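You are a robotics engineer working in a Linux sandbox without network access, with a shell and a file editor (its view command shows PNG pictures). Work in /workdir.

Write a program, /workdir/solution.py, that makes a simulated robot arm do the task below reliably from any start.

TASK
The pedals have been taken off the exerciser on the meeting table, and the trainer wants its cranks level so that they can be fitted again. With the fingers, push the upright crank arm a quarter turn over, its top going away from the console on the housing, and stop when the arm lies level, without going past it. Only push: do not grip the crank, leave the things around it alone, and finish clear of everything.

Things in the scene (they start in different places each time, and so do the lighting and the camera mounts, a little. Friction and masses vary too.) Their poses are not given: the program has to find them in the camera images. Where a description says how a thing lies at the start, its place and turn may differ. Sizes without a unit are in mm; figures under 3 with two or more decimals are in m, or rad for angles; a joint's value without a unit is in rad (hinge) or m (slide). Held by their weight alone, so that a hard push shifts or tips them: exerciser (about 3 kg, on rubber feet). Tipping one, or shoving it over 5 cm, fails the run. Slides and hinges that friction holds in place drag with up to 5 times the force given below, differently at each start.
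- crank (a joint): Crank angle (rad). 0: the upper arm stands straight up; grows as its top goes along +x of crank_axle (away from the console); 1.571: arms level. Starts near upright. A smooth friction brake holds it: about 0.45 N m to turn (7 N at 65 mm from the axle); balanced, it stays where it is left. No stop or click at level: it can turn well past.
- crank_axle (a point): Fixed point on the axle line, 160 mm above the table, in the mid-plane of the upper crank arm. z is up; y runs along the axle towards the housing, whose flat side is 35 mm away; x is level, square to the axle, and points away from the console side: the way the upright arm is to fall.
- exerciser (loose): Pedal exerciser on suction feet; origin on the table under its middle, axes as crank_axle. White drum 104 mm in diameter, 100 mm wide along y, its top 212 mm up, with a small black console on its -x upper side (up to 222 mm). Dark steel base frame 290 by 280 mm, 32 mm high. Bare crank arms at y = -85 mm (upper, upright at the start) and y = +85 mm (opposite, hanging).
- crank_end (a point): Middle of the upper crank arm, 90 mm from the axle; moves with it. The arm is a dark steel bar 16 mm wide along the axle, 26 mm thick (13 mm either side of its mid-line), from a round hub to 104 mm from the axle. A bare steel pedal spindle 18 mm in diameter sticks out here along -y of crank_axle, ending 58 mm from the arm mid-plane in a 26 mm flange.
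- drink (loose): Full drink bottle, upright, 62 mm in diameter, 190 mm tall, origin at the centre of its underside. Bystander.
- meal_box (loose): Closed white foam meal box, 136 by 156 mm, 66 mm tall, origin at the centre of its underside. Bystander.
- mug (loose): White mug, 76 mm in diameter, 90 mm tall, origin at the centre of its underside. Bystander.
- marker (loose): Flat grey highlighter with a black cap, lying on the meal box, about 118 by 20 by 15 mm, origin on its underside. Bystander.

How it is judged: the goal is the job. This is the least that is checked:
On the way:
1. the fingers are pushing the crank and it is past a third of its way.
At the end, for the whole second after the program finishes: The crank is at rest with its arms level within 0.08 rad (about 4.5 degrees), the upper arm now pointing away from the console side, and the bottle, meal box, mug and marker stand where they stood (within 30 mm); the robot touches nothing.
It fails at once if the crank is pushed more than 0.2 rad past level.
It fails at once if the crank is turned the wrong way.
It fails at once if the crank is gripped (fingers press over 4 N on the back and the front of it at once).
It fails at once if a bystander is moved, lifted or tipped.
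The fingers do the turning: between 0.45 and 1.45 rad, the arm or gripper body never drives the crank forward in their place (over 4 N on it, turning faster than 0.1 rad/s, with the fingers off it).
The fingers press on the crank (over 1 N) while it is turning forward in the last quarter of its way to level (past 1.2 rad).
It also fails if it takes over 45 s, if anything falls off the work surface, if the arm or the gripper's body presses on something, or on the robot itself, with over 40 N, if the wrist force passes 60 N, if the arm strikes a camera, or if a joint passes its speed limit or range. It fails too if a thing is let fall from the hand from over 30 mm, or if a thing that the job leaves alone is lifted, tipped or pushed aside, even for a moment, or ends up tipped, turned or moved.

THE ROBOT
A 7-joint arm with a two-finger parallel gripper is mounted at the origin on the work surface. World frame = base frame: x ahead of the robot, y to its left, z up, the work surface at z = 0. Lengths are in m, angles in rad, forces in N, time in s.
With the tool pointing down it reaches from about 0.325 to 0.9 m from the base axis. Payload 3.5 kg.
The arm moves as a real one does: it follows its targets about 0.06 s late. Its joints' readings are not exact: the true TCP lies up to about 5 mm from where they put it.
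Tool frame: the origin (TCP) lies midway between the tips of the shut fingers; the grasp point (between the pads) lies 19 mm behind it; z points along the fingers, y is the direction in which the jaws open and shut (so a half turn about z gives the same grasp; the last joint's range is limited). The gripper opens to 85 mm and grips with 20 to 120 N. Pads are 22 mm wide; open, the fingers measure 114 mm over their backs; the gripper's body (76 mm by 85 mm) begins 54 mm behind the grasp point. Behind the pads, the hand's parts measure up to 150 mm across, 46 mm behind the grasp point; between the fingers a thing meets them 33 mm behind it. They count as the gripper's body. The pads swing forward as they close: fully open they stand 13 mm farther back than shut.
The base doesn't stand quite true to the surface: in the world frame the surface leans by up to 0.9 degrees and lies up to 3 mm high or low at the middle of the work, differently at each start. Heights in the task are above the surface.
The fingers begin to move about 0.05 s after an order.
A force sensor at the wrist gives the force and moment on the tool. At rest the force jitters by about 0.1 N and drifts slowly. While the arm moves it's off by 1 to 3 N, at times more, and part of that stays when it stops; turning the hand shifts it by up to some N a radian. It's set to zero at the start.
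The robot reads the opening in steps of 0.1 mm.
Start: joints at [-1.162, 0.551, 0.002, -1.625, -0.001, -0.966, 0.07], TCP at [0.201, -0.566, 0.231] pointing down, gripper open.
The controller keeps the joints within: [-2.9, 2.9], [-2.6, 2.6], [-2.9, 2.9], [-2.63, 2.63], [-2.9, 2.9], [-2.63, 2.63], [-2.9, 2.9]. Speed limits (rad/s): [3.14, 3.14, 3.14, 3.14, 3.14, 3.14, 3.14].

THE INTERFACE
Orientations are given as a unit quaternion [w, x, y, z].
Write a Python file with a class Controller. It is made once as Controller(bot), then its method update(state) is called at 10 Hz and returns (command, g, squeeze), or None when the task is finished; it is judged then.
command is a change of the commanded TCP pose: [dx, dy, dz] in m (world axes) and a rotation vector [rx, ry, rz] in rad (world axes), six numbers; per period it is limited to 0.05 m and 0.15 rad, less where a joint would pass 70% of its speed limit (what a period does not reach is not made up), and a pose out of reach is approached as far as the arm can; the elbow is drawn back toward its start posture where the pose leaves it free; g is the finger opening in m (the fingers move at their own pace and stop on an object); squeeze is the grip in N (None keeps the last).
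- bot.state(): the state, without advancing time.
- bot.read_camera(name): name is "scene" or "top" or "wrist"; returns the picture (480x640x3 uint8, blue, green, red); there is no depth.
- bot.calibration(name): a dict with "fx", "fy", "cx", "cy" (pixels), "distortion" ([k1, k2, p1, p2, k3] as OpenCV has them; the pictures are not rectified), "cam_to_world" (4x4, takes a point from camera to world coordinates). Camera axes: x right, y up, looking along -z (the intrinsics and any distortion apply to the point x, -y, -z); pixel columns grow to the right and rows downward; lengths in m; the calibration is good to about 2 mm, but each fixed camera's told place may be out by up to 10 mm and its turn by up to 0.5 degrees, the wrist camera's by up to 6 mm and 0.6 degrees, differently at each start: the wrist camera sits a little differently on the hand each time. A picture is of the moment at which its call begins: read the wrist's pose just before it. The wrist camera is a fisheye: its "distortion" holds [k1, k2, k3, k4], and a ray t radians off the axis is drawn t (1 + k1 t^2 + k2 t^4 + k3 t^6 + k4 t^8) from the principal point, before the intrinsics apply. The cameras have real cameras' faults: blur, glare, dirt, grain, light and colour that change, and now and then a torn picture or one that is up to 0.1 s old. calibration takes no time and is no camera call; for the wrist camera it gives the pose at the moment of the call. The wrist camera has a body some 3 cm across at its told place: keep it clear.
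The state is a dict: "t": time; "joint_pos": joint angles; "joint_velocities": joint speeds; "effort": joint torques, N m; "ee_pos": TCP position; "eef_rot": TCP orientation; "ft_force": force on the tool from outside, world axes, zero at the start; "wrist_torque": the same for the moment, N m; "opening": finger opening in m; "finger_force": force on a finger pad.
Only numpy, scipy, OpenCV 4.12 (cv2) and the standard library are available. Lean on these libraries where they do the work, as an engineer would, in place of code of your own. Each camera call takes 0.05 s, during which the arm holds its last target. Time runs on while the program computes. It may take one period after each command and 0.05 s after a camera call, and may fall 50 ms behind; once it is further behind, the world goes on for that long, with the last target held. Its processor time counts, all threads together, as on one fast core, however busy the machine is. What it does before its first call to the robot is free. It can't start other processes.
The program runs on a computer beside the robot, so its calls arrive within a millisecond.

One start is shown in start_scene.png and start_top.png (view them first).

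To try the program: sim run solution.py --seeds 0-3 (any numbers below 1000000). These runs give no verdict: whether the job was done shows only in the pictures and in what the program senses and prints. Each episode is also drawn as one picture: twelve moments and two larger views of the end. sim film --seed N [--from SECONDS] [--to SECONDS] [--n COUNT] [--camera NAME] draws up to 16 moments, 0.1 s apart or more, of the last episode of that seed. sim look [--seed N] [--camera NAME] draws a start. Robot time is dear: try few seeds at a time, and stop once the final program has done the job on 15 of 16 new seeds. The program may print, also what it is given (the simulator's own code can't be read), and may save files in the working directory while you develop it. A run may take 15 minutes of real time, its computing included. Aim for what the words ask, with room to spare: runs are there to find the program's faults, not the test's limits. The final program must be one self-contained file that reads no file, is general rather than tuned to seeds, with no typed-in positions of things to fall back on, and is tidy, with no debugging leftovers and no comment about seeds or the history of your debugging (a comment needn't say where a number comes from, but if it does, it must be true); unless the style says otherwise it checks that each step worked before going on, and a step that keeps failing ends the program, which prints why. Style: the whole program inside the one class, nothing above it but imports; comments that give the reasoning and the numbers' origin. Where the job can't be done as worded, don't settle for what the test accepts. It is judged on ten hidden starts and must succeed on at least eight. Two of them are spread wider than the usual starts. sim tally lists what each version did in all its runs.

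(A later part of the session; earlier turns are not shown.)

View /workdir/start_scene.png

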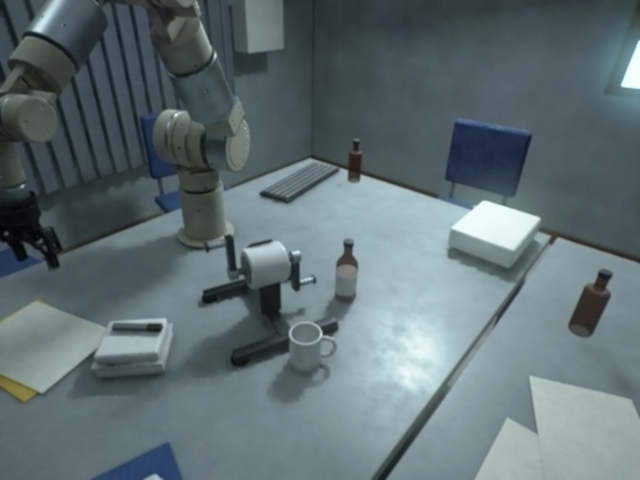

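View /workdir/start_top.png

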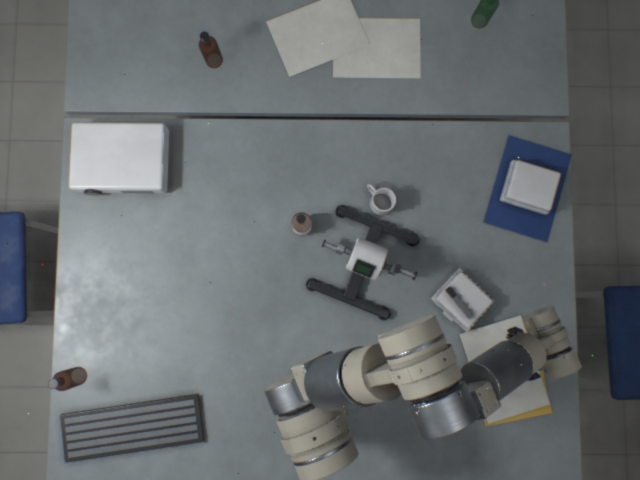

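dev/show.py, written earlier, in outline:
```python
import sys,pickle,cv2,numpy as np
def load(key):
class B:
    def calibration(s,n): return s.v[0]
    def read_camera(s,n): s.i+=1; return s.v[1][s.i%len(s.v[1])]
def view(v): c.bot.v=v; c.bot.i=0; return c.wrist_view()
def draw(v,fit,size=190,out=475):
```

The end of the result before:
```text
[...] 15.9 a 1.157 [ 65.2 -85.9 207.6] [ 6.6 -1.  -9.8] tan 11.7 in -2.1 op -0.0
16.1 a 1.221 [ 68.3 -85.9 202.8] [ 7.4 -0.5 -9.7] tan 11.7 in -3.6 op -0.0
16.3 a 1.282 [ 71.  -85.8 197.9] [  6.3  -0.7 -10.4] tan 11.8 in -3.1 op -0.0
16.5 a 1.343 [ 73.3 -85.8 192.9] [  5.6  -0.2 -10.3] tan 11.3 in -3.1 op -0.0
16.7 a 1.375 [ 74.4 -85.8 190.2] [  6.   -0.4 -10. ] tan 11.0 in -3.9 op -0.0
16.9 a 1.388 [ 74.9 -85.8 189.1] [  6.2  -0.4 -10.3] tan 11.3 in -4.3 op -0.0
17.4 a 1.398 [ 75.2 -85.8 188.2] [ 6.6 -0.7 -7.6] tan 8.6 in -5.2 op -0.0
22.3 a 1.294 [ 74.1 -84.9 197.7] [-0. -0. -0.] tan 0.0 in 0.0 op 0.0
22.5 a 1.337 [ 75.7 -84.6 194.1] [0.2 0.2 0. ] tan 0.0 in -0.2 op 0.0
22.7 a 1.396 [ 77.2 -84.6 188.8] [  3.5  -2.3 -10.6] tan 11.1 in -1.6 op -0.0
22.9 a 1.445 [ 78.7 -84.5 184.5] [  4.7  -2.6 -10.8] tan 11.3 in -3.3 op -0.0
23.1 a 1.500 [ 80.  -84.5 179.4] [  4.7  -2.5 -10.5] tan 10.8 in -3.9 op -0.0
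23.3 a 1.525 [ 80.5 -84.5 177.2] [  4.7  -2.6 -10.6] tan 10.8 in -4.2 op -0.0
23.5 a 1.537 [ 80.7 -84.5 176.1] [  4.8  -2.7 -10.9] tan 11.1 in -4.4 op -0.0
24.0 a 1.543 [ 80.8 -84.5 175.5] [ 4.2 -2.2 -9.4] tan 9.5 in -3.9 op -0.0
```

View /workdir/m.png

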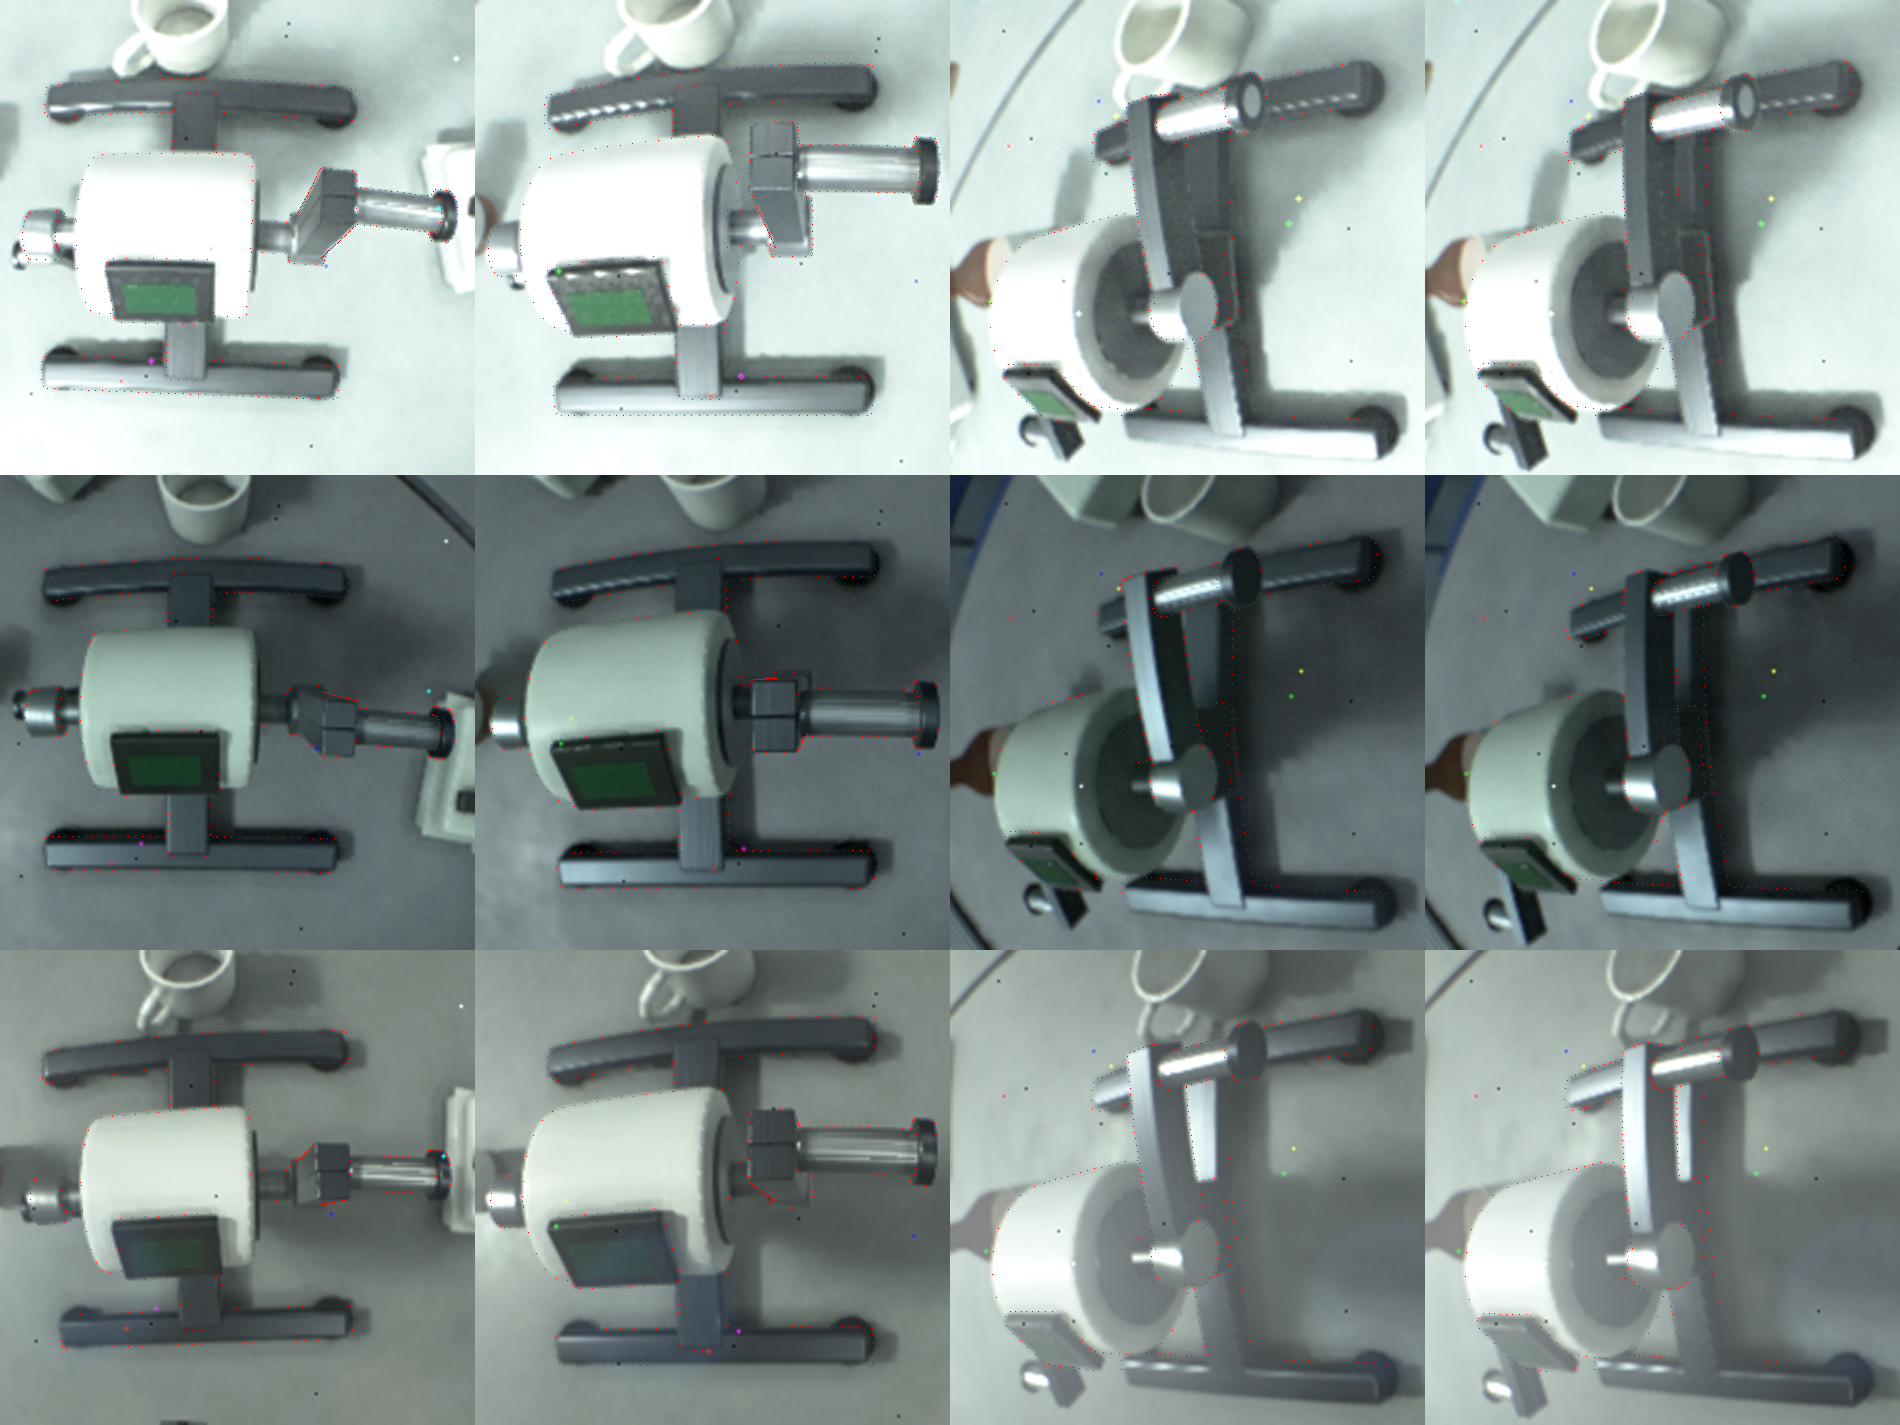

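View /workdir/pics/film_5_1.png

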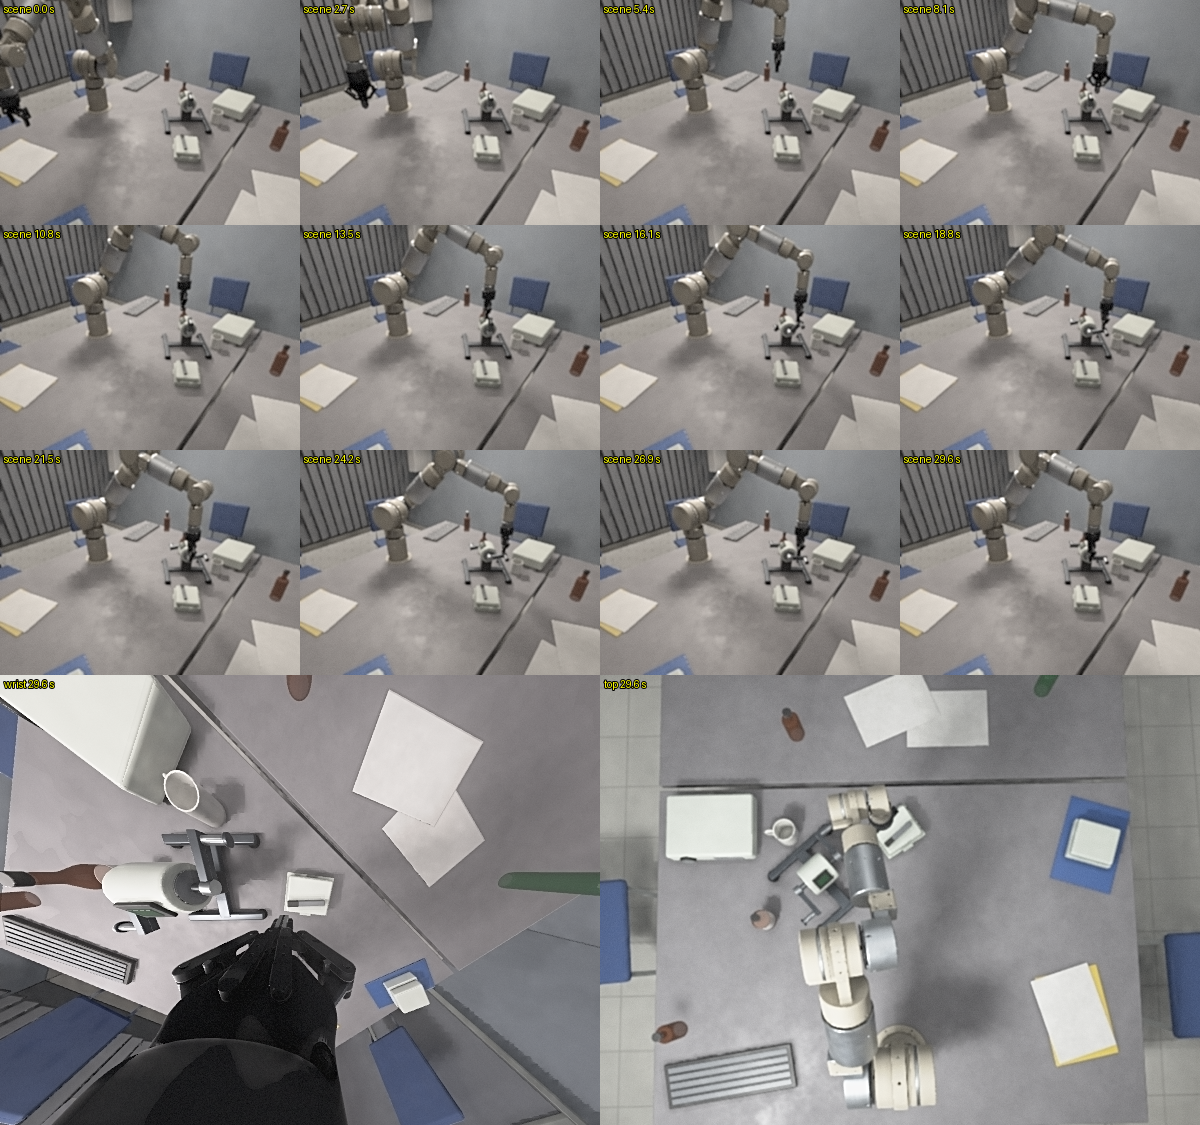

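```bash
cd /workdir; cat > solution.py <<'E'
import cv2
import numpy as np
from scipy.optimize import least_squares
from scipy.spatial.transform import Rotation


class Controller:
    """Pushes the upright crank of a pedal exerciser over until it lies level.

    1. The top camera finds the exerciser roughly (its calibration may be 30 mm out at the table).
    2. An outline model is fitted to three wrist pictures. That gives the exerciser's pose, the
       crank angle and the error in the wrist camera's mounting.
    3. The shut fingers, pointing down, push the back of the arm round to a little short of level.
       Shut and on one side only, they cannot grip it.
    4. The crank cannot be turned back, so its angle is measured from the side, the rest is pushed
       with that correction, and the result is measured again.

    Points are in the exerciser's frame unless they are called world: origin on the table under the
    drum, x the way the arm falls, y along the axle towards the housing, z up.
    """

    class Failed(Exception):
        """A step that did not work; the text says why."""

    DT = 0.1                # control period
    LAST_START = 36.0       # a short push and its check take about 7 of the 45 s allowed

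    # From the task's description.
    LEVEL = np.pi / 2
    AXLE_Z = 0.160
    ARM_Y = -0.085
    ARM_HALF = 0.013        # from the arm's mid-line to the face that is pushed
    PAD_HALF = 0.011        # from the TCP to the fingertips' leading edge

    HIGH_Z = 0.305          # fingertips 40 mm above the upright arm
    LOW_Z = 0.230           # fingertips 40 mm above the bottle, the tallest bystander
    VIEW_RADII = 0.35, 0.82  # viewpoints stay well inside the reach of 0.325 to 0.9

    # Where the arm is pushed. Far out needs the least force; 96 mm still leaves 8 mm to its end.
    LEVER_RANGE = 0.082, 0.096
    FIRST_GOAL = LEVEL - 0.15   # still short of level if the fit is 10 mm out in height
    FINAL_GOAL = LEVEL - 0.015  # errors should fall on the near side of level
    TOLERANCE = 0.045           # of the 0.08 allowed; the rest is for the measurement's error

    # The fit is one vector: exerciser place (3), its roll, pitch and yaw, the crank angle, and the
    # wrist camera's shift (3) and turn (3) from where it is told to be.
    PLACE, TURN, YAW, CRANK = slice(0, 3), slice(3, 6), 5, 6
    CAM_SHIFT, CAM_TURN = slice(7, 10), slice(10, 13)
    # Prior standard deviations: a third to a half of the task's bounds on table height, table lean
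    # and camera mounting; wide open for x, y, yaw and crank angle.
    SPREAD = np.r_[0.05, 0.05, 0.003, 0.005, 0.005, 0.2, 0.5, [0.002] * 3, [0.004] * 3]

    CELL = 0.005            # grid of the top camera's search, under two of its pixels

    def __init__(self, bot):
        cv2.setNumThreads(1)    # all threads' time counts, so more of them gain nothing
        self.edges, self.planes, self.first_planes = self.build_model()
        self.yaws = np.radians(np.arange(-180, 180, 6))
        self.templates = [self.top_templates(yaw) for yaw in self.yaws]
        self.bot = bot
        self.state = None
        self.fit = None
        self.script = self.run()

    def update(self, state):
        self.state = state
        command = next(self.script, None)
        # The fingers stay shut, firmly enough to act as one stiff tip.
        return None if command is None else (command, 0.0, 60.0)

    # ---------------------------------------------------------------- the job
    # Steps are generators that yield one command per period.

    def run(self):
        guesses = self.find_from_above()
        for _ in range(3):
            try:
                yield from self.rise()
                yield from self.survey(guesses)
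                yield from self.level_crank()
                return
            except self.Failed as why:
                print(f"Step failed: {why}.")
            # A new survey and at least a short push have to fit into the time left.
            if self.state["t"] > self.LAST_START - 9:
                break
        print("Giving up: the crank could not be brought level.")
        yield from self.glide([0, 0, 0.06], 8)

    def survey(self, guesses):
        """Fits the model to three wrist views, starting from the first guess that proves right."""
        for guess in guesses:
            self.fit = guess.copy()
            # The camera is 76 mm ahead of the TCP, so this puts it about over the drum.
            bearing = np.arctan2(guess[1], guess[0])
            outward = np.array([np.cos(bearing), np.sin(bearing), 0])
            yield from self.move_to(self.within_reach(guess[self.PLACE] - 0.09 * outward + [0, 0, 0.36]), bearing)
            views = [self.wrist_view()]
            self.recognise(views[0])
            if self.refine(views, self.SPREAD):
                break
        else:
            raise self.Failed("the wrist camera does not find the exerciser")

        # A quarter turn of the hand tells the camera's offset from the exerciser's place. It is
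        # made towards the middle of the last joint's range.
        side = -1 if np.sin(self.fit[self.YAW] - bearing) > 0 else 1
        views.append((yield from self.look([0, -0.065 - 0.1 * side, self.HIGH_Z], side * np.pi / 2)))
        # The last view is from the posture of the push, so that it shares its joint errors.
        views.append((yield from self.look([-0.08, self.ARM_Y, self.HIGH_Z])))
        if not self.refine(views, self.SPREAD):
            raise self.Failed("the wrist views of the exerciser do not agree")

    def level_crank(self):
        slack = 0.0     # the crank's angle as seen, less its angle by the fingers' position
        for attempt in range(4):
            angle = self.fit[self.CRANK]
            print(f"Crank at {angle:.3f} rad (level is {self.LEVEL:.3f}).")
            if angle > self.LEVEL + self.TOLERANCE:
                print("Stopping: the crank is past level and may not be turned back.")
                return
            if angle > self.LEVEL - self.TOLERANCE:
                return
            if attempt == 3 or self.state["t"] > self.LAST_START:
                raise self.Failed("the crank is still short of level")
            goal = self.FIRST_GOAL if angle < self.FIRST_GOAL - 0.15 else self.FINAL_GOAL
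            end = yield from self.push(angle - slack, goal - slack)
            expected = self.angle_at(end)
            yield from self.measure(expected)
            # The survey is good to a few mm, 0.05 rad at the fingers. A larger surprise is more
            # likely a slip or a bad picture, and is not allowed to drive the crank past level.
            surprise = np.clip(self.fit[self.CRANK] - expected, -0.05, 0.12)
            slack = expected + surprise - self.angle_at(end)

    def measure(self, expected):
        """Updates the crank angle, and the exerciser's pose in case it has crept."""
        # From low down at the side, the arm's height shows. A second viewpoint gives the arm
        # another background and other glints if the first is unclear or surprising.
        views, before = [], self.fit.copy()
        spread = self.SPREAD.copy()
        spread[self.CAM_SHIFT] = spread[self.CAM_TURN] = 1e-5    # known from the survey
        for point in ([-0.04, -0.29, self.LOW_Z], [-0.02, -0.22, self.LOW_Z]):
            views.append((yield from self.look(point)))
            self.fit = before.copy()
            self.fit[self.CRANK] = expected
            self.search_place(views[-1], np.linspace(-0.08, 0.08, 5), 0.021)
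            self.refine(views, spread, before, with_crank=False)
            self.search_crank(views, expected + np.arange(-0.3, 0.2, 0.015))
            clear = self.refine(views, spread, before, reaches=(2, 2))
            if clear and abs(self.fit[self.CRANK] - expected) < 0.035:
                return
        if not clear:
            raise self.Failed("the crank is not seen where it was pushed to")

    # ---------------------------------------------------------------- pushing

    def tip_for(self, angle, lever):
        """The TCP that puts the fingertips' leading edge on the arm's back, `lever` from the axle."""
        s, c = np.sin(angle), np.cos(angle)
        return np.array([lever * s - self.ARM_HALF * c - self.PAD_HALF, self.ARM_Y,
                         self.AXLE_Z + lever * c + self.ARM_HALF * s])

    def angle_at(self, world_tcp):
        """The crank angle at which the arm's back touches the fingertips: tip_for in reverse."""
        x, _, z = self.from_world(world_tcp) + [self.PAD_HALF, 0, -self.AXLE_Z]
        return np.arctan2(x, z) + np.arcsin(self.ARM_HALF / np.hypot(x, z))

    def push(self, start, goal):
        """Pushes the crank from `start` to `goal`, lifts off, and returns the world TCP at `goal`."""
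        # Come down behind the arm: 15 mm clear of it, or 8 mm once it has been touched before.
        angle = start - (0.16 if start < 1 else 0.09)
        lever = self.LEVER_RANGE[1] if start < 1 else 0.092
        tip = self.tip_for(angle, lever)
        above = [tip[0], tip[1], self.HIGH_Z if start < 1 else self.LOW_Z]
        yield from self.move_to(self.to_world(above), self.fit[self.YAW], settle=False)
        yield from self.move_to(self.to_world(tip), self.fit[self.YAW], speed=0.1, guarded=True)

        zero = self.state["ft_force"].copy()    # the sensor's offset changes with the hand's turn
        touched, problem = False, None
        while (reached := self.angle_at(self.state["ee_pos"])) < goal - 0.003:
            force = self.frame().inv().apply(zero - self.state["ft_force"])
            s, c = np.sin(reached), np.cos(reached)
            forward, inward = force @ [c, 0, -s], force @ [-s, 0, -c]
            touched |= forward > 2.5            # half of what the lightest brake needs here
            # The stiffest brake needs about 35 N in all, and the wrist may take 60.
            if np.linalg.norm(force) > 50 or angle > reached + 0.2:
                problem = "the crank does not give way"
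            elif not touched and reached > start + 0.2:
                problem = "the fingers miss the crank"
            if problem:
                break

            # A level push of 15 N at this height tips 3 kg over feet 130 mm from its middle, and
            # the stiffest brake needs 24 N. So while the arm is steep the fingers also drag down
            # along it, holding the exerciser on the table by the pads' friction (about 1 as
            # measured). From 0.9 rad on, the push itself points down steeply enough.
            share = np.interp(reached, [0.2, 0.9], [0.8, 0.0])
            if forward > 2.5:
                lever -= np.clip(5e-5 * (share * forward - inward), -0.001, 0.001)
            if abs(reached - start) < 0.06:
                lever -= 0.0007 * share         # so that the drag builds up together with the push
            lever = np.clip(lever, *self.LEVER_RANGE)

            # The robot yields some 3 mm under the load, so the measured position decides when to
            # stop. It runs at 0.3 rad/s and creeps at the end, where 0.15 s of lag is 0.005 rad.
            angle += np.clip(0.2 * (goal - reached), 0.003, 0.03)
            step = self.tip_for(angle, lever) - tip
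            tip += step
            yield np.r_[self.frame().apply(step), 0, 0, 0]

        # Leave square to the arm's face, so that nothing drags it back.
        end = self.state["ee_pos"].copy()
        yield from self.glide(self.frame().apply([-0.02 * np.cos(reached), 0, 0.02 * np.sin(reached)]), 4)
        if problem:
            raise self.Failed(problem)
        yield from self.rise(self.LOW_Z)
        return end

    # ---------------------------------------------------------------- motion

    def frame(self):
        return Rotation.from_euler("xyz", self.fit[self.TURN])

    def to_world(self, point):
        return self.fit[self.PLACE] + self.frame().apply(point)

    def from_world(self, point):
        return self.frame().inv().apply(point - self.fit[self.PLACE])

    def hand(self):
        return Rotation.from_quat(self.state["eef_rot"], scalar_first=True)

    def hand_yaw(self):
        x, y, _ = self.hand().apply([1, 0, 0])
        return np.arctan2(y, x)

    def within_reach(self, point):
        radius = np.hypot(*point[:2])
        return np.r_[point[:2] * np.clip(radius, *self.VIEW_RADII) / radius, point[2]]

    @staticmethod
    def glide(shift, periods):
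        """Shifts the commanded position evenly, then waits for the arm to catch up."""
        yield from [np.r_[np.divide(shift, periods), 0, 0, 0]] * periods + [np.zeros(6)] * 2

    def rise(self, height=HIGH_Z):
        place = self.state["ee_pos"]
        if place[2] < height:
            yield from self.move_to(np.r_[place[:2], height], self.hand_yaw(), settle=False)

    def look(self, point, turn=0.0):
        yield from self.move_to(self.within_reach(self.to_world(point)), self.fit[self.YAW] + turn)
        return self.wrist_view()

    def move_to(self, target, yaw, speed=0.4, settle=True, guarded=False):
        """Takes the hand, pointing down, to a world position and yaw, and checks that it arrives.

        The path is straight in polar coordinates, which keeps it away from the robot's base and
        the last joint away from its limits.
        """
        def polar(point, heading):
            bearing = np.arctan2(point[1], point[0])
            return np.array([np.hypot(*point[:2]), bearing, point[2],
                             (heading - bearing + np.pi) % (2 * np.pi) - np.pi])

        zero = self.state["ft_force"].copy()
        for _ in range(3):
            place, hand = self.state["ee_pos"], self.hand()
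            origin = polar(place, self.hand_yaw())
            change = polar(target, yaw) - origin
            length = np.linalg.norm(change[:3] * [1, origin[0] + max(change[0], 0), 1])
            turn = max(abs(change[3]), abs(change[1] + change[3]))
            # A smoothstep peaks at 1.5 times its mean speed; commands are cut at 1.5 rad/s.
            periods = int(1.5 * max(length / speed, turn / 1.4) / self.DT) + 2
            for u in np.linspace(0, 1, periods + 1)[1:]:
                radius, bearing, z, twist = origin + change * u * u * (3 - 2 * u)
                next_place = np.array([radius * np.cos(bearing), radius * np.sin(bearing), z])
                next_hand = Rotation.from_euler("xz", [np.pi, bearing + twist])
                yield np.r_[next_place - place, (next_hand * hand.inv()).as_rotvec()]
                place, hand = next_place, next_hand
                # Motion alone upsets the sensor by up to about 3 N.
                if guarded and np.linalg.norm(self.state["ft_force"] - zero) > 8:
                    yield from self.glide([0, 0, 0.025], 1)
                    raise self.Failed("the fingers met something on the way down")
            yield from [np.zeros(6)] * (3 if settle else 1)
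            miss = np.linalg.norm(self.state["ee_pos"] - target)
            if miss < (0.003 if settle else 0.01):
                return
        raise self.Failed(f"the hand stays {1000 * miss:.0f} mm from {target.round(3)}")

    # ---------------------------------------------------------------- pictures

    def picture(self, name):
        """A grey picture. The median of three drops a torn one; the 3x3 median drops hot pixels."""
        frames = [cv2.cvtColor(self.bot.read_camera(name), cv2.COLOR_BGR2GRAY) for _ in range(3)]
        return cv2.medianBlur(np.median(frames, axis=0).astype(np.float32), 3)

    def calibration(self, name):
        """Camera matrix, distortion, and world axes and position, with the axes as OpenCV has them."""
        told = self.bot.calibration(name)
        pose = np.asarray(told["cam_to_world"])
        matrix = np.array([[told["fx"], 0, told["cx"]], [0, told["fy"], told["cy"]], [0, 0, 1]])
        return matrix, np.asarray(told["distortion"], float), pose[:3, :3] * [1, -1, -1], pose[:3, 3]

    # ---------------------------------------------------------------- top camera

    def top_templates(self, yaw):
        """Light-minus-dark kernels for the frame's two bars and for the drum with its console."""
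        def plan(reach):
            cells = round(reach / self.CELL)
            u, v = np.mgrid[-cells:cells + 1, -cells:cells + 1] * self.CELL * 1000
            return u * np.cos(yaw) + v * np.sin(yaw), v * np.cos(yaw) - u * np.sin(yaw)

        def difference(light, dark):
            return (light / light.sum() - dark / dark.sum()).astype(np.float32)

        # Sizes in mm as in build_model, each compared with a border about 18 mm wide.
        x, y = plan(0.225)
        outside_bars = np.maximum(abs(abs(x) - 130) - 15, abs(y) - 140)
        bars = difference((outside_bars > 2) & (outside_bars < 18), outside_bars < 0)
        x, y = plan(0.1)
        outside_drum = np.maximum(abs(x), abs(y)) - 50
        console = (abs(x + 33) < 17) & (abs(y) < 28)
        white = (outside_drum < 0) & ~console
        border = (outside_drum > 0) & (outside_drum < 18)
        return bars, (difference(white, console) + difference(white, border)) / 2

    def find_from_above(self):
        """The three likeliest poses of the exerciser, best first, as fit vectors."""
        matrix, distortion, axes, eye = self.calibration("top")
        brightness = np.log(cv2.undistort(self.picture("top"), matrix, distortion) + 5)
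        x, y = np.mgrid[0.05:1.1:self.CELL, -0.85:0.85:self.CELL]
        plans = []
        # Bars and drum are each looked for in a plan at their own height, free of parallax.
        for height in (0.025, 0.195):
            rays = (np.dstack([x, y, np.full_like(x, height)]) - eye) @ axes @ matrix.T
            plan = cv2.remap(brightness, (rays[..., :2] / rays[..., 2:]).astype(np.float32), None,
                             cv2.INTER_LINEAR, borderMode=cv2.BORDER_REPLICATE)
            # Contrast to the surroundings, saturating at 30 %, is much the same in any light.
            plans.append(np.tanh((plan - cv2.GaussianBlur(plan, (0, 0), 0.06 / self.CELL)) / 0.3))

        # A product, because a true match needs both the dark bars and the white drum.
        scores = np.array([np.prod([cv2.filter2D(plan, -1, kernel).clip(0) for plan, kernel in zip(plans, pair)], axis=0)
                           for pair in self.templates])
        best = scores.max(axis=0) * (abs(np.hypot(x, y) - 0.6) < 0.3)    # within the robot's reach
        guesses = []
        for _ in range(3):
            i, j = np.unravel_index(best.argmax(), best.shape)
            guesses.append(np.r_[x[i, j], y[i, j], 0, 0, 0, self.yaws[scores[:, i, j].argmax()], np.zeros(7)])
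            best[np.hypot(x - x[i, j], y - y[i, j]) < 0.05] = 0
        return guesses

    # ---------------------------------------------------------------- outline model

    @staticmethod
    def build_model():
        """Points along the edges of the exerciser's parts, and the planes that bound each part.

        Every part is a convex prism along y. Sizes are in mm, from the task where it gives them;
        the rest (bar section, spine, column, console, drum sides, axle, hubs, flange thickness)
        were measured in wrist pictures.
        """
        def box(x, z, half_x, half_z, degrees=0):
            c, s = np.cos(np.radians(degrees)), np.sin(np.radians(degrees))
            return np.array([[1, 1], [-1, 1], [-1, -1], [1, -1]]) * [half_x, half_z] @ [[c, s], [-s, c]] + [x, z]

        def disc(z, radius):
            around = np.linspace(0, 2 * np.pi, 24, endpoint=False)
            return np.c_[radius * np.cos(around), z + radius * np.sin(around)]

        bar = np.array([[15, 27], [10, 32], [-10, 32], [-15, 27], [-15, 14], [-10, 9], [10, 9], [15, 14]])
        # Tone against the background. The crank's steel glints, so it may be either.
        dark, either, light = -1, 0, 1
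        parts = [
            # x-z section, from y, to y, tone, whether it turns with the crank
            (bar + [130, 0], -140, 140, dark, False),               # front bar
            (bar - [130, 0], -140, 140, dark, False),               # rear bar
            (box(0, 23, 130, 9), -19, 19, dark, False),             # spine
            (box(0, 75, 35, 45), -22, 22, either, False),           # column
            (disc(160, 52), -48, 48, light, False),                 # drum, less its rounded rims
            (disc(160, 35), -52, 52, dark, False),                  # its side plates
            (box(-33, 204, 21.5, 3.5, 37), -29, 29, dark, False),   # console
            (disc(160, 10), -75, 75, either, False),                # axle
            (disc(160, 16), -95.5, -74.5, either, False),           # hubs
            (disc(160, 16), 74.5, 95.5, either, False),
            (box(0, 212, 13, 52), -93, -77, either, True),          # upper arm, spindle, flange
            (disc(250, 9), -136.5, -93, either, True),
            (disc(250, 13), -143, -136.5, either, True),
            (box(0, 108, 13, 52), 77, 93, either, True),            # the same, hanging
            (disc(70, 9), 93, 136.5, either, True),
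            (disc(70, 13), 136.5, 143, either, True),
        ]
        along = np.array([0.0, 1.0, 0.0])
        edges, planes, first_planes = [], [], []
        for section, y0, y1, tone, turns in parts:
            near, far = (np.insert(section.astype(float), 1, y, axis=1) / 1000 for y in (y0, y1))
            sides = np.roll(near, -1, axis=0) - near
            normals = np.cross(along, sides / np.linalg.norm(sides, axis=1, keepdims=True))
            first_planes.append(len(planes))
            planes += [(n, n @ p, turns) for n, p in zip([*normals, -along, along], [*near, near[0], far[0]])]
            # The arms' square corners show as lines even when they are not on the silhouette.
            crease = turns and len(section) == 4
            for i, side in enumerate(sides):
                for start, line, other in ((near[i], far[i] - near[i], normals[i - 1]),
                                           (near[i], side, -along), (far[i], side, along)):
                    length = np.linalg.norm(line)
                    count = max(1, int(length / (0.003 if turns else 0.007)))    # closer where it matters
                    edges += [(start + line * (k + 0.5) / count, line / length, (normals[i], other), tone, turns, crease)
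                              for k in range(count)]
        edge = [("point", float, 3), ("tangent", float, 3), ("faces", float, (2, 3)),
                ("tone", int), ("turns", int), ("crease", bool)]
        plane = [("normal", float, 3), ("offset", float), ("turns", int)]
        return np.array(edges, edge), np.array(planes, plane), first_planes

    def wrist_view(self):
        """The wrist camera's calibration and brightness gradient; the arm must be at rest."""
        view = dict(zip(("matrix", "distortion", "axes", "eye"), self.calibration("wrist")))
        grey = cv2.GaussianBlur(self.picture("wrist"), (0, 0), 0.7)
        # In shares of the table's brightness per pixel (the Sobel kernel's gain is 8).
        grey /= 8 * (np.median(grey[40:260, 170:470]) + 1)
        view["gradient"] = np.dstack([cv2.Sobel(grey, -1, 1, 0), cv2.Sobel(grey, -1, 0, 1)])
        view["tcp"] = self.to_pixels(view, (self.state["ee_pos"][None] - view["eye"]) @ view["axes"])[0]
        return view

    @staticmethod
    def to_pixels(view, rays):
        return cv2.fisheye.distortPoints((rays[:, :2] / rays[:, 2:])[None], view["matrix"], view["distortion"])[0]

    def cameras(self, view, fit):
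        """The camera's axes and position in the frames of the fixed parts [0] and the crank [1]."""
        frame = Rotation.from_euler("xyz", fit[self.TURN]).as_matrix()
        axes = frame.T @ view["axes"] @ Rotation.from_rotvec(fit[self.CAM_TURN]).as_matrix()
        eye = frame.T @ (view["eye"] + view["axes"] @ fit[self.CAM_SHIFT] - fit[self.PLACE])
        back = Rotation.from_rotvec([0, -fit[self.CRANK], 0]).as_matrix()
        axle = np.array([0, 0, self.AXLE_Z])
        return np.array([axes, back @ axes]), np.array([eye, back @ (eye - axle) + axle])

    def project(self, view, fit, edges, shift=0.0):
        axes, eyes = self.cameras(view, fit)
        turns = edges["turns"]
        return self.to_pixels(view, np.einsum("ni,nij->nj", edges["point"] + shift - eyes[turns], axes[turns]))

    def outline(self, view, fit, edges):
        """Those of `edges` that should show in the view, their pixels and outward normals there."""
        axes, eyes = self.cameras(view, fit)
        rays = edges["point"] - eyes[edges["turns"]]
        facing = (np.einsum("ni,nki->nk", rays, edges["faces"]) < 0).sum(axis=1)
        shows = (facing == 1) | (facing == 2) & edges["crease"]
        edges = edges[shows]
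        rays = np.einsum("ni,nij->nj", rays[shows], axes[edges["turns"]])

        # A point is hidden if its ray is inside all the planes of some part before it arrives.
        normal, turns = self.planes["normal"], self.planes["turns"]
        room = self.planes["offset"] - (normal * eyes[turns]).sum(axis=1)
        rate = rays @ np.einsum("ni,nij->jn", normal, axes[turns]) + 1e-12
        crossing = room / rate
        enter = np.maximum.reduceat(np.where(rate < 0, crossing, 0), self.first_planes, axis=1)
        leave = np.minimum.reduceat(np.where(rate > 0, crossing, 1), self.first_planes, axis=1)
        edges = edges[~(enter < np.minimum(leave, 0.995) - 1e-4).any(axis=1)]
        if len(edges) == 0:
            raise self.Failed("the exerciser is out of the wrist camera's sight")

        pixels = self.project(view, fit, edges)
        normals = (self.project(view, fit, edges, 1e-3 * edges["tangent"]) - pixels)[:, ::-1] * [1, -1]
        outward = self.project(view, fit, edges, 1e-3 * edges["faces"].sum(axis=1)) - pixels
        normals *= (np.sign((normals * outward).sum(axis=1)) / (np.linalg.norm(normals, axis=1) + 1e-9))[:, None]
        # In the pictures the shut hand fills a wedge that begins some 15 pixels above the TCP.
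        right, down = (pixels - view["tcp"]).T
        clear = down < 0.35 * abs(right) - 25
        if not clear.any():
            raise self.Failed("the hand hides the exerciser from the wrist camera")
        return edges[clear], pixels[clear], normals[clear]

    @staticmethod
    def contrast(view, edges, pixels, normals):
        """Edge strength at trial pixels (edge, trial, 2), if of the right direction and tone."""
        gradient = cv2.remap(view["gradient"], pixels.astype(np.float32), None, cv2.INTER_LINEAR)
        across = gradient[..., 0] * normals[:, :1] + gradient[..., 1] * normals[:, 1:]
        across[edges["tone"][:, None] * across > 0] = 0
        return across ** 2 / (np.hypot(gradient[..., 0], gradient[..., 1]) + 1e-6)

    # ---------------------------------------------------------------- fitting
    # The searches cap each point's contrast, so that many fair edges outweigh a few glaring ones.

    def recognise(self, view):
        """Turns a guess from the top camera into a fit that is right to a pixel or two."""
        guess, results = self.fit, []
        # The frame is the same both ways round; the console and the crank tell which way it faces.
        for flip in (0, np.pi):
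            self.fit = guess.copy()
            # Glare on a bar can put the top camera's yaw 0.2 rad out.
            score = self.search_place(view, flip + np.linspace(-0.3, 0.3, 13), 0.039)
            self.refine([view], self.SPREAD, with_crank=False)
            # Any angle up to level, as this may follow a push that was broken off.
            score += self.search_crank([view], np.arange(-0.7, self.LEVEL + 0.1, 0.04))
            results.append((score, self.fit))
        self.fit = max(results, key=lambda result: result[0])[1]

    def search_place(self, view, turns, reach):
        """Moves the fit by the best of the yaw `turns` and of level shifts up to `reach`."""
        fixed = self.edges[self.edges["turns"] == 0]
        steps = np.arange(-reach, reach + 0.001, 0.003)     # 3 mm is about two pixels
        shifts = np.stack(np.meshgrid(steps, steps), axis=-1).reshape(-1, 2)
        unit, results = np.eye(len(self.fit)), []
        for turn in turns:
            fit = self.fit + turn * unit[self.YAW]
            edges, pixels, normals = self.outline(view, fit, fixed[::2])
            # Over such short shifts the projection is as good as linear.
            slopes = np.stack([self.project(view, fit + 1e-3 * unit[i], edges) - pixels for i in (0, 1)], axis=1) / 1e-3
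            scores = self.contrast(view, edges, pixels[:, None] + shifts @ slopes, normals).clip(max=0.04).mean(axis=0)
            results.append((scores.max(), fit + shifts[scores.argmax()] @ unit[:2]))
        score, self.fit = max(results, key=lambda result: result[0])
        return score

    def search_crank(self, views, angles):
        """Sets the fit's crank angle to the best of `angles`."""
        crank = self.edges[self.edges["turns"] == 1][::2]
        scores = np.zeros(len(angles))
        for i, angle in enumerate(angles):
            self.fit[self.CRANK] = angle
            for view in views:
                edges, pixels, normals = self.outline(view, self.fit, crank)
                near = pixels[:, None] + np.array([[-1], [0], [1]]) * normals[:, None]
                scores[i] += self.contrast(view, edges, near, normals).max(axis=1).clip(max=0.06).mean()
        self.fit[self.CRANK] = angles[scores.argmax()]
        return scores.max()

    def match(self, view, edges, reach):
        """For each outline point, the strongest edge within `reach` pixels across it, if any."""
        edges, pixels, normals = self.outline(view, self.fit, edges)
        offsets = np.arange(-reach, reach + 0.01, 0.25)
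        contrast = self.contrast(view, edges, pixels[:, None] + offsets[:, None] * normals[:, None], normals)
        offset = offsets[contrast.argmax(axis=1)]
        found = (abs(offset) < reach) & (contrast.max(axis=1) > 0.015)     # above the grain
        return edges, pixels + offset[:, None] * normals, normals, found

    def refine(self, views, spread, prior=None, with_crank=True, reaches=(4, 3, 2, 2)):
        """Pulls the outline onto the pictures' edges. Returns whether it then lies on them."""
        if prior is None:
            prior = np.zeros(len(self.fit))     # a true table and a true camera mount
        prior = np.where(spread > 0.01, self.fit, prior)
        model = self.edges if with_crank else self.edges[self.edges["turns"] == 0]
        for reach in reaches:
            matches = [self.match(view, model, reach) for view in views]

            def residuals(fit):
                misses = np.concatenate([((self.project(view, fit, edges) - pixels) * normals).sum(axis=1)[found]
                                         for view, (edges, pixels, normals, found) in zip(views, matches)])
                # Misses over 0.7 pixels, mostly shadows and glints, count only in proportion. That
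                # is done here, since the solver's own robust loss would weaken the priors too.
                misses /= (1 + (misses / 0.7) ** 2) ** 0.25
                # Neighbouring points err together, so each is trusted to 1.5 pixels only.
                return np.r_[misses / 1.5, (fit - prior) / spread]

            self.fit = least_squares(residuals, self.fit, x_scale=spread, max_nfev=3).x

        turns = np.concatenate([edges["turns"] for edges, *_ in matches])
        found = np.concatenate([match[-1] for match in matches])
        self.shares = [found[turns == kind].mean() for kind in np.unique(turns)]
        return all(found[turns == kind].mean() > 0.35 for kind in np.unique(turns))
E
cat > dev/offline.py <<'E'
import sys,time; sys.path.insert(0,'dev')
from show import *
np.set_printoptions(precision=4,suppress=True,linewidth=170)
rng=np.random.default_rng(0)
for key in sys.argv[1:]:
    V,log,fits=load(key)
    def vw(i):
        c.state=min(log,key=lambda s:abs(np.linalg.norm(s['ee_pos']-V[i][0]['cam_to_world'][:3,3])-.164)+np.linalg.norm(s['ee_pos'][:2]-(V[i][0]['cam_to_world'][:3,3]-.076*V[i][0]['cam_to_world'][:3,1])[:2]))
        T=V[i][0]['cam_to_world']; c.state={'ee_pos':T[:3,3]+T[:3,:3]@[-.0202,-.0285,-.161]}
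        return view(V[i])
    W=[vw(i) for i in range(len(V))]; print(key,W[0]['tcp'])
    f0=[f for n,k,f in fits if k==3][0]
    for d in ([0,0,0],[.025,-.02,.2],[-.02,.02,np.pi-.2],[.09,0,0],[0,.1,.5],[.05,-.3,0]):
        c.fit=np.r_[f0[0]+d[0],f0[1]+d[1],0,0,0,f0[5]+d[2],np.zeros(7)]
        t=time.time(); c.recognise(W[0]); ok=c.refine(W[:1],c.SPREAD); print(' rec',d,ok,np.round(c.shares,2),(c.fit-f0)[[0,1,5,6]],round(time.time()-t,2))
        if d==[0,0,0]: g=c.fit.copy()
    c.fit=g; print(c.refine(W[:3],c.SPREAD),c.fit,np.round(c.shares,2)); before=c.fit.copy()
    sp=c.SPREAD.copy(); sp[7:]=1e-5
    for i in range(3,len(V)):
        f=[f for n,k,f in fits if n==i+1][-1]
        for e in (-.05,0,.08,-.5):
            c.fit=before.copy(); c.fit[6]=ex=f[6]+e; t=time.time()
            c.search_place(W[i],np.linspace(-.08,.08,5),.021); c.refine([W[i]],sp,before,with_crank=False)
            c.search_crank([W[i]],ex+np.arange(-.3,.2,.015)); a=c.fit[6]; ok=c.refine([W[i]],sp,before,reaches=(2,2))
            print('  meas',i,'old %.3f search %.3f new %.3f'%(f[6],a,c.fit[6]),ok,np.round(c.shares,2),(c.fit-before)[:6],round(time.time()-t,2))
E
python3 dev/offline.py 0.3622 0.3641 0.3489
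```

```text
0.3622 [308.2613 277.2042]
 rec [0, 0, 0] True [0.73 0.91] [ 0.0007 -0.0031 -0.0016 -0.0086] 0.58
 rec [0.025, -0.02, 0.2] True [0.74 0.91] [ 0.0007 -0.0031 -0.0015 -0.0084] 0.57
 rec [-0.02, 0.02, 2.941592653589793] True [0.74 0.91] [ 0.0007 -0.0031  6.2817 -0.0084] 0.57
 rec [0.09, 0, 0] False [0.19 0.41] [0.0626 0.0158 3.0256 0.1772] 0.55
 rec [0, 0.1, 0.5] False [0.15 0.25] [ 0.0147  0.1106  0.4896 -0.8061] 0.55
 rec [0.05, -0.3, 0] False [0.24 0.22] [ 0.0306 -0.3178  3.2033  1.0043] 0.53
True [ 0.5557 -0.0409  0.0024  0.0047  0.0147 -0.4635  0.1835 -0.0029 -0.0008  0.0009  0.0021  0.0051  0.0032] [0.69 0.83]
  meas 3 old 1.393 search 1.343 new 1.374 True [0.65 0.68] [ 0.0013  0.0017  0.0004 -0.0037  0.0023 -0.0097] 0.16
  meas 3 old 1.393 search 1.348 new 1.378 True [0.65 0.69] [ 0.0013  0.0018  0.0005 -0.0037  0.0022 -0.0094] 0.16
  meas 3 old 1.393 search 1.353 new 1.380 True [0.65 0.69] [ 0.0013  0.0019  0.0005 -0.0036  0.0022 -0.0089] 0.15
  meas 3 old 1.393 search 1.088 new 1.089 False [0.6  0.34] [ 0.0011  0.0013  0.0008 -0.0019  0.0005 -0.0086] 0.15
  meas 4 old 1.543 search 1.493 new 1.532 True [0.6  0.74] [ 0.0014  0.002   0.0002 -0.0031  0.0017 -0.0078] 0.15
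  meas 4 old 1.543 search 1.498 new 1.533 True [0.6  0.73] [ 0.0014  0.0019  0.0003 -0.0034  0.002  -0.0075] 0.15
  meas 4 old 1.543 search 1.488 new 1.531 True [0.6  0.75] [ 0.0014  0.0019  0.0003 -0.0033  0.0019 -0.0084] 0.15
  meas 4 old 1.543 search 1.118 new 1.113 False [0.58 0.28] [ 0.0008  0.0006  0.0014 -0.0032  0.0016 -0.0113] 0.15
0.3641 [308.2613 277.2042]
 rec [0, 0, 0] True [0.75 0.81] [-0.001   0.0027  0.0005 -0.0038] 0.56
 rec [0.025, -0.02, 0.2] True [0.74 0.82] [-0.001   0.0027  0.0005 -0.0043] 0.55
 rec [-0.02, 0.02, 2.941592653589793] True [0.75 0.82] [-0.001   0.0027  6.2837 -0.0036] 0.54
 rec [0.09, 0, 0] False [0.26 0.24] [ 0.1261  0.0153  3.1475 -0.0935] 0.53
 rec [0, 0.1, 0.5] False [0.21 0.51] [-0.0313  0.1138  0.494  -0.1428] 0.5
 rec [0.05, -0.3, 0] False [0.18 0.16] [ 0.0772 -0.2623  3.1909 -0.5983] 0.46
True [ 0.6073  0.2526 -0.0009  0.0043  0.0154  0.7204 -0.1112  0.0029 -0.0003 -0.0005  0.0038  0.0031  0.0006] [0.7  0.83]
  meas 3 old 1.324 search 1.319 new 1.354 True [0.62 0.77] [-0.0002  0.0014  0.0008 -0.0004  0.0028 -0.004 ] 0.18
  meas 3 old 1.324 search 1.324 new 1.354 True [0.62 0.78] [-0.0002  0.0014  0.0009 -0.0004  0.0029 -0.0044] 0.14
  meas 3 old 1.324 search 1.374 new 1.359 True [0.63 0.79] [-0.0005  0.0015  0.0009 -0.0001  0.0028 -0.0022] 0.14
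  meas 3 old 1.324 search 0.974 new 0.978 False [0.58 0.31] [-0.0002  0.0009  0.0012  0.0013  0.0036  0.0045] 0.14
  meas 4 old 1.586 search 1.551 new 1.576 True [0.66 0.74] [ 0.      0.0012  0.0012 -0.0009  0.0024 -0.0029] 0.14
  meas 4 old 1.586 search 1.541 new 1.576 True [0.66 0.74] [ 0.0001  0.0011  0.0011 -0.0012  0.0023 -0.0025] 0.14
  meas 4 old 1.586 search 1.546 new 1.576 True [0.65 0.74] [ 0.0001  0.0012  0.0012 -0.001   0.0023 -0.0026] 0.14
  meas 4 old 1.586 search 1.266 new 1.267 False [0.62 0.3 ] [0.0004 0.0003 0.001  0.0004 0.0016 0.0002] 0.14
0.3489 [308.2613 277.2042]
 rec [0, 0, 0] True [0.78 0.81] [-0.003  -0.0041 -0.0012 -0.0038] 0.5
 rec [0.025, -0.02, 0.2] True [0.78 0.81] [-0.003  -0.0041 -0.0014 -0.0031] 0.51
 rec [-0.02, 0.02, 2.941592653589793] True [0.78 0.81] [-0.003  -0.0041  6.2821 -0.0035] 0.51
 rec [0.09, 0, 0] False [0.25 0.38] [ 0.0858 -0.0039  0.0054 -0.262 ] 0.5
 rec [0, 0.1, 0.5] False [0.29 0.31] [0.0005 0.1263 0.0431 0.5433] 0.49
 rec [0.05, -0.3, 0] False [0.17 0.37] [ 0.04   -0.3012 -0.2132  1.1537] 0.5
True [ 0.5269 -0.1154 -0.0022  0.0053  0.002  -0.0687  0.0626 -0.0011 -0.0014 -0.0015  0.0039 -0.0036 -0.0042] [0.73 0.68]
  meas 3 old 1.399 search 1.424 new 1.388 True [0.63 0.75] [ 0.0023  0.0036  0.0004  0.0022 -0.0033  0.0002] 0.11
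  meas 3 old 1.399 search 1.429 new 1.389 True [0.63 0.75] [ 0.0023  0.0036  0.0004  0.0022 -0.0034  0.0008] 0.15
  meas 3 old 1.399 search 1.419 new 1.387 True [0.63 0.75] [ 0.0023  0.0035  0.0004  0.0022 -0.0032 -0.0004] 0.12
  meas 3 old 1.399 search 0.989 new 0.992 False [0.6  0.32] [ 0.0019  0.0038 -0.0004  0.0028 -0.0051  0.0002] 0.12
  meas 4 old 1.536 search 1.576 new 1.542 True [0.64 0.74] [ 0.0021  0.0033  0.0004  0.0014 -0.0025 -0.0003] 0.14
  meas 4 old 1.536 search 1.581 new 1.543 True [0.64 0.75] [ 0.0021  0.0033  0.0005  0.0013 -0.0027 -0.0002] 0.14
  meas 4 old 1.536 search 1.586 new 1.543 True [0.64 0.75] [ 0.0022  0.0033  0.0006  0.0014 -0.0027 -0.0005] 0.17
  meas 4 old 1.536 search 0.976 new 0.970 False [0.61 0.29] [ 0.0015  0.004  -0.0008  0.0027 -0.0057  0.0023] 0.16
```

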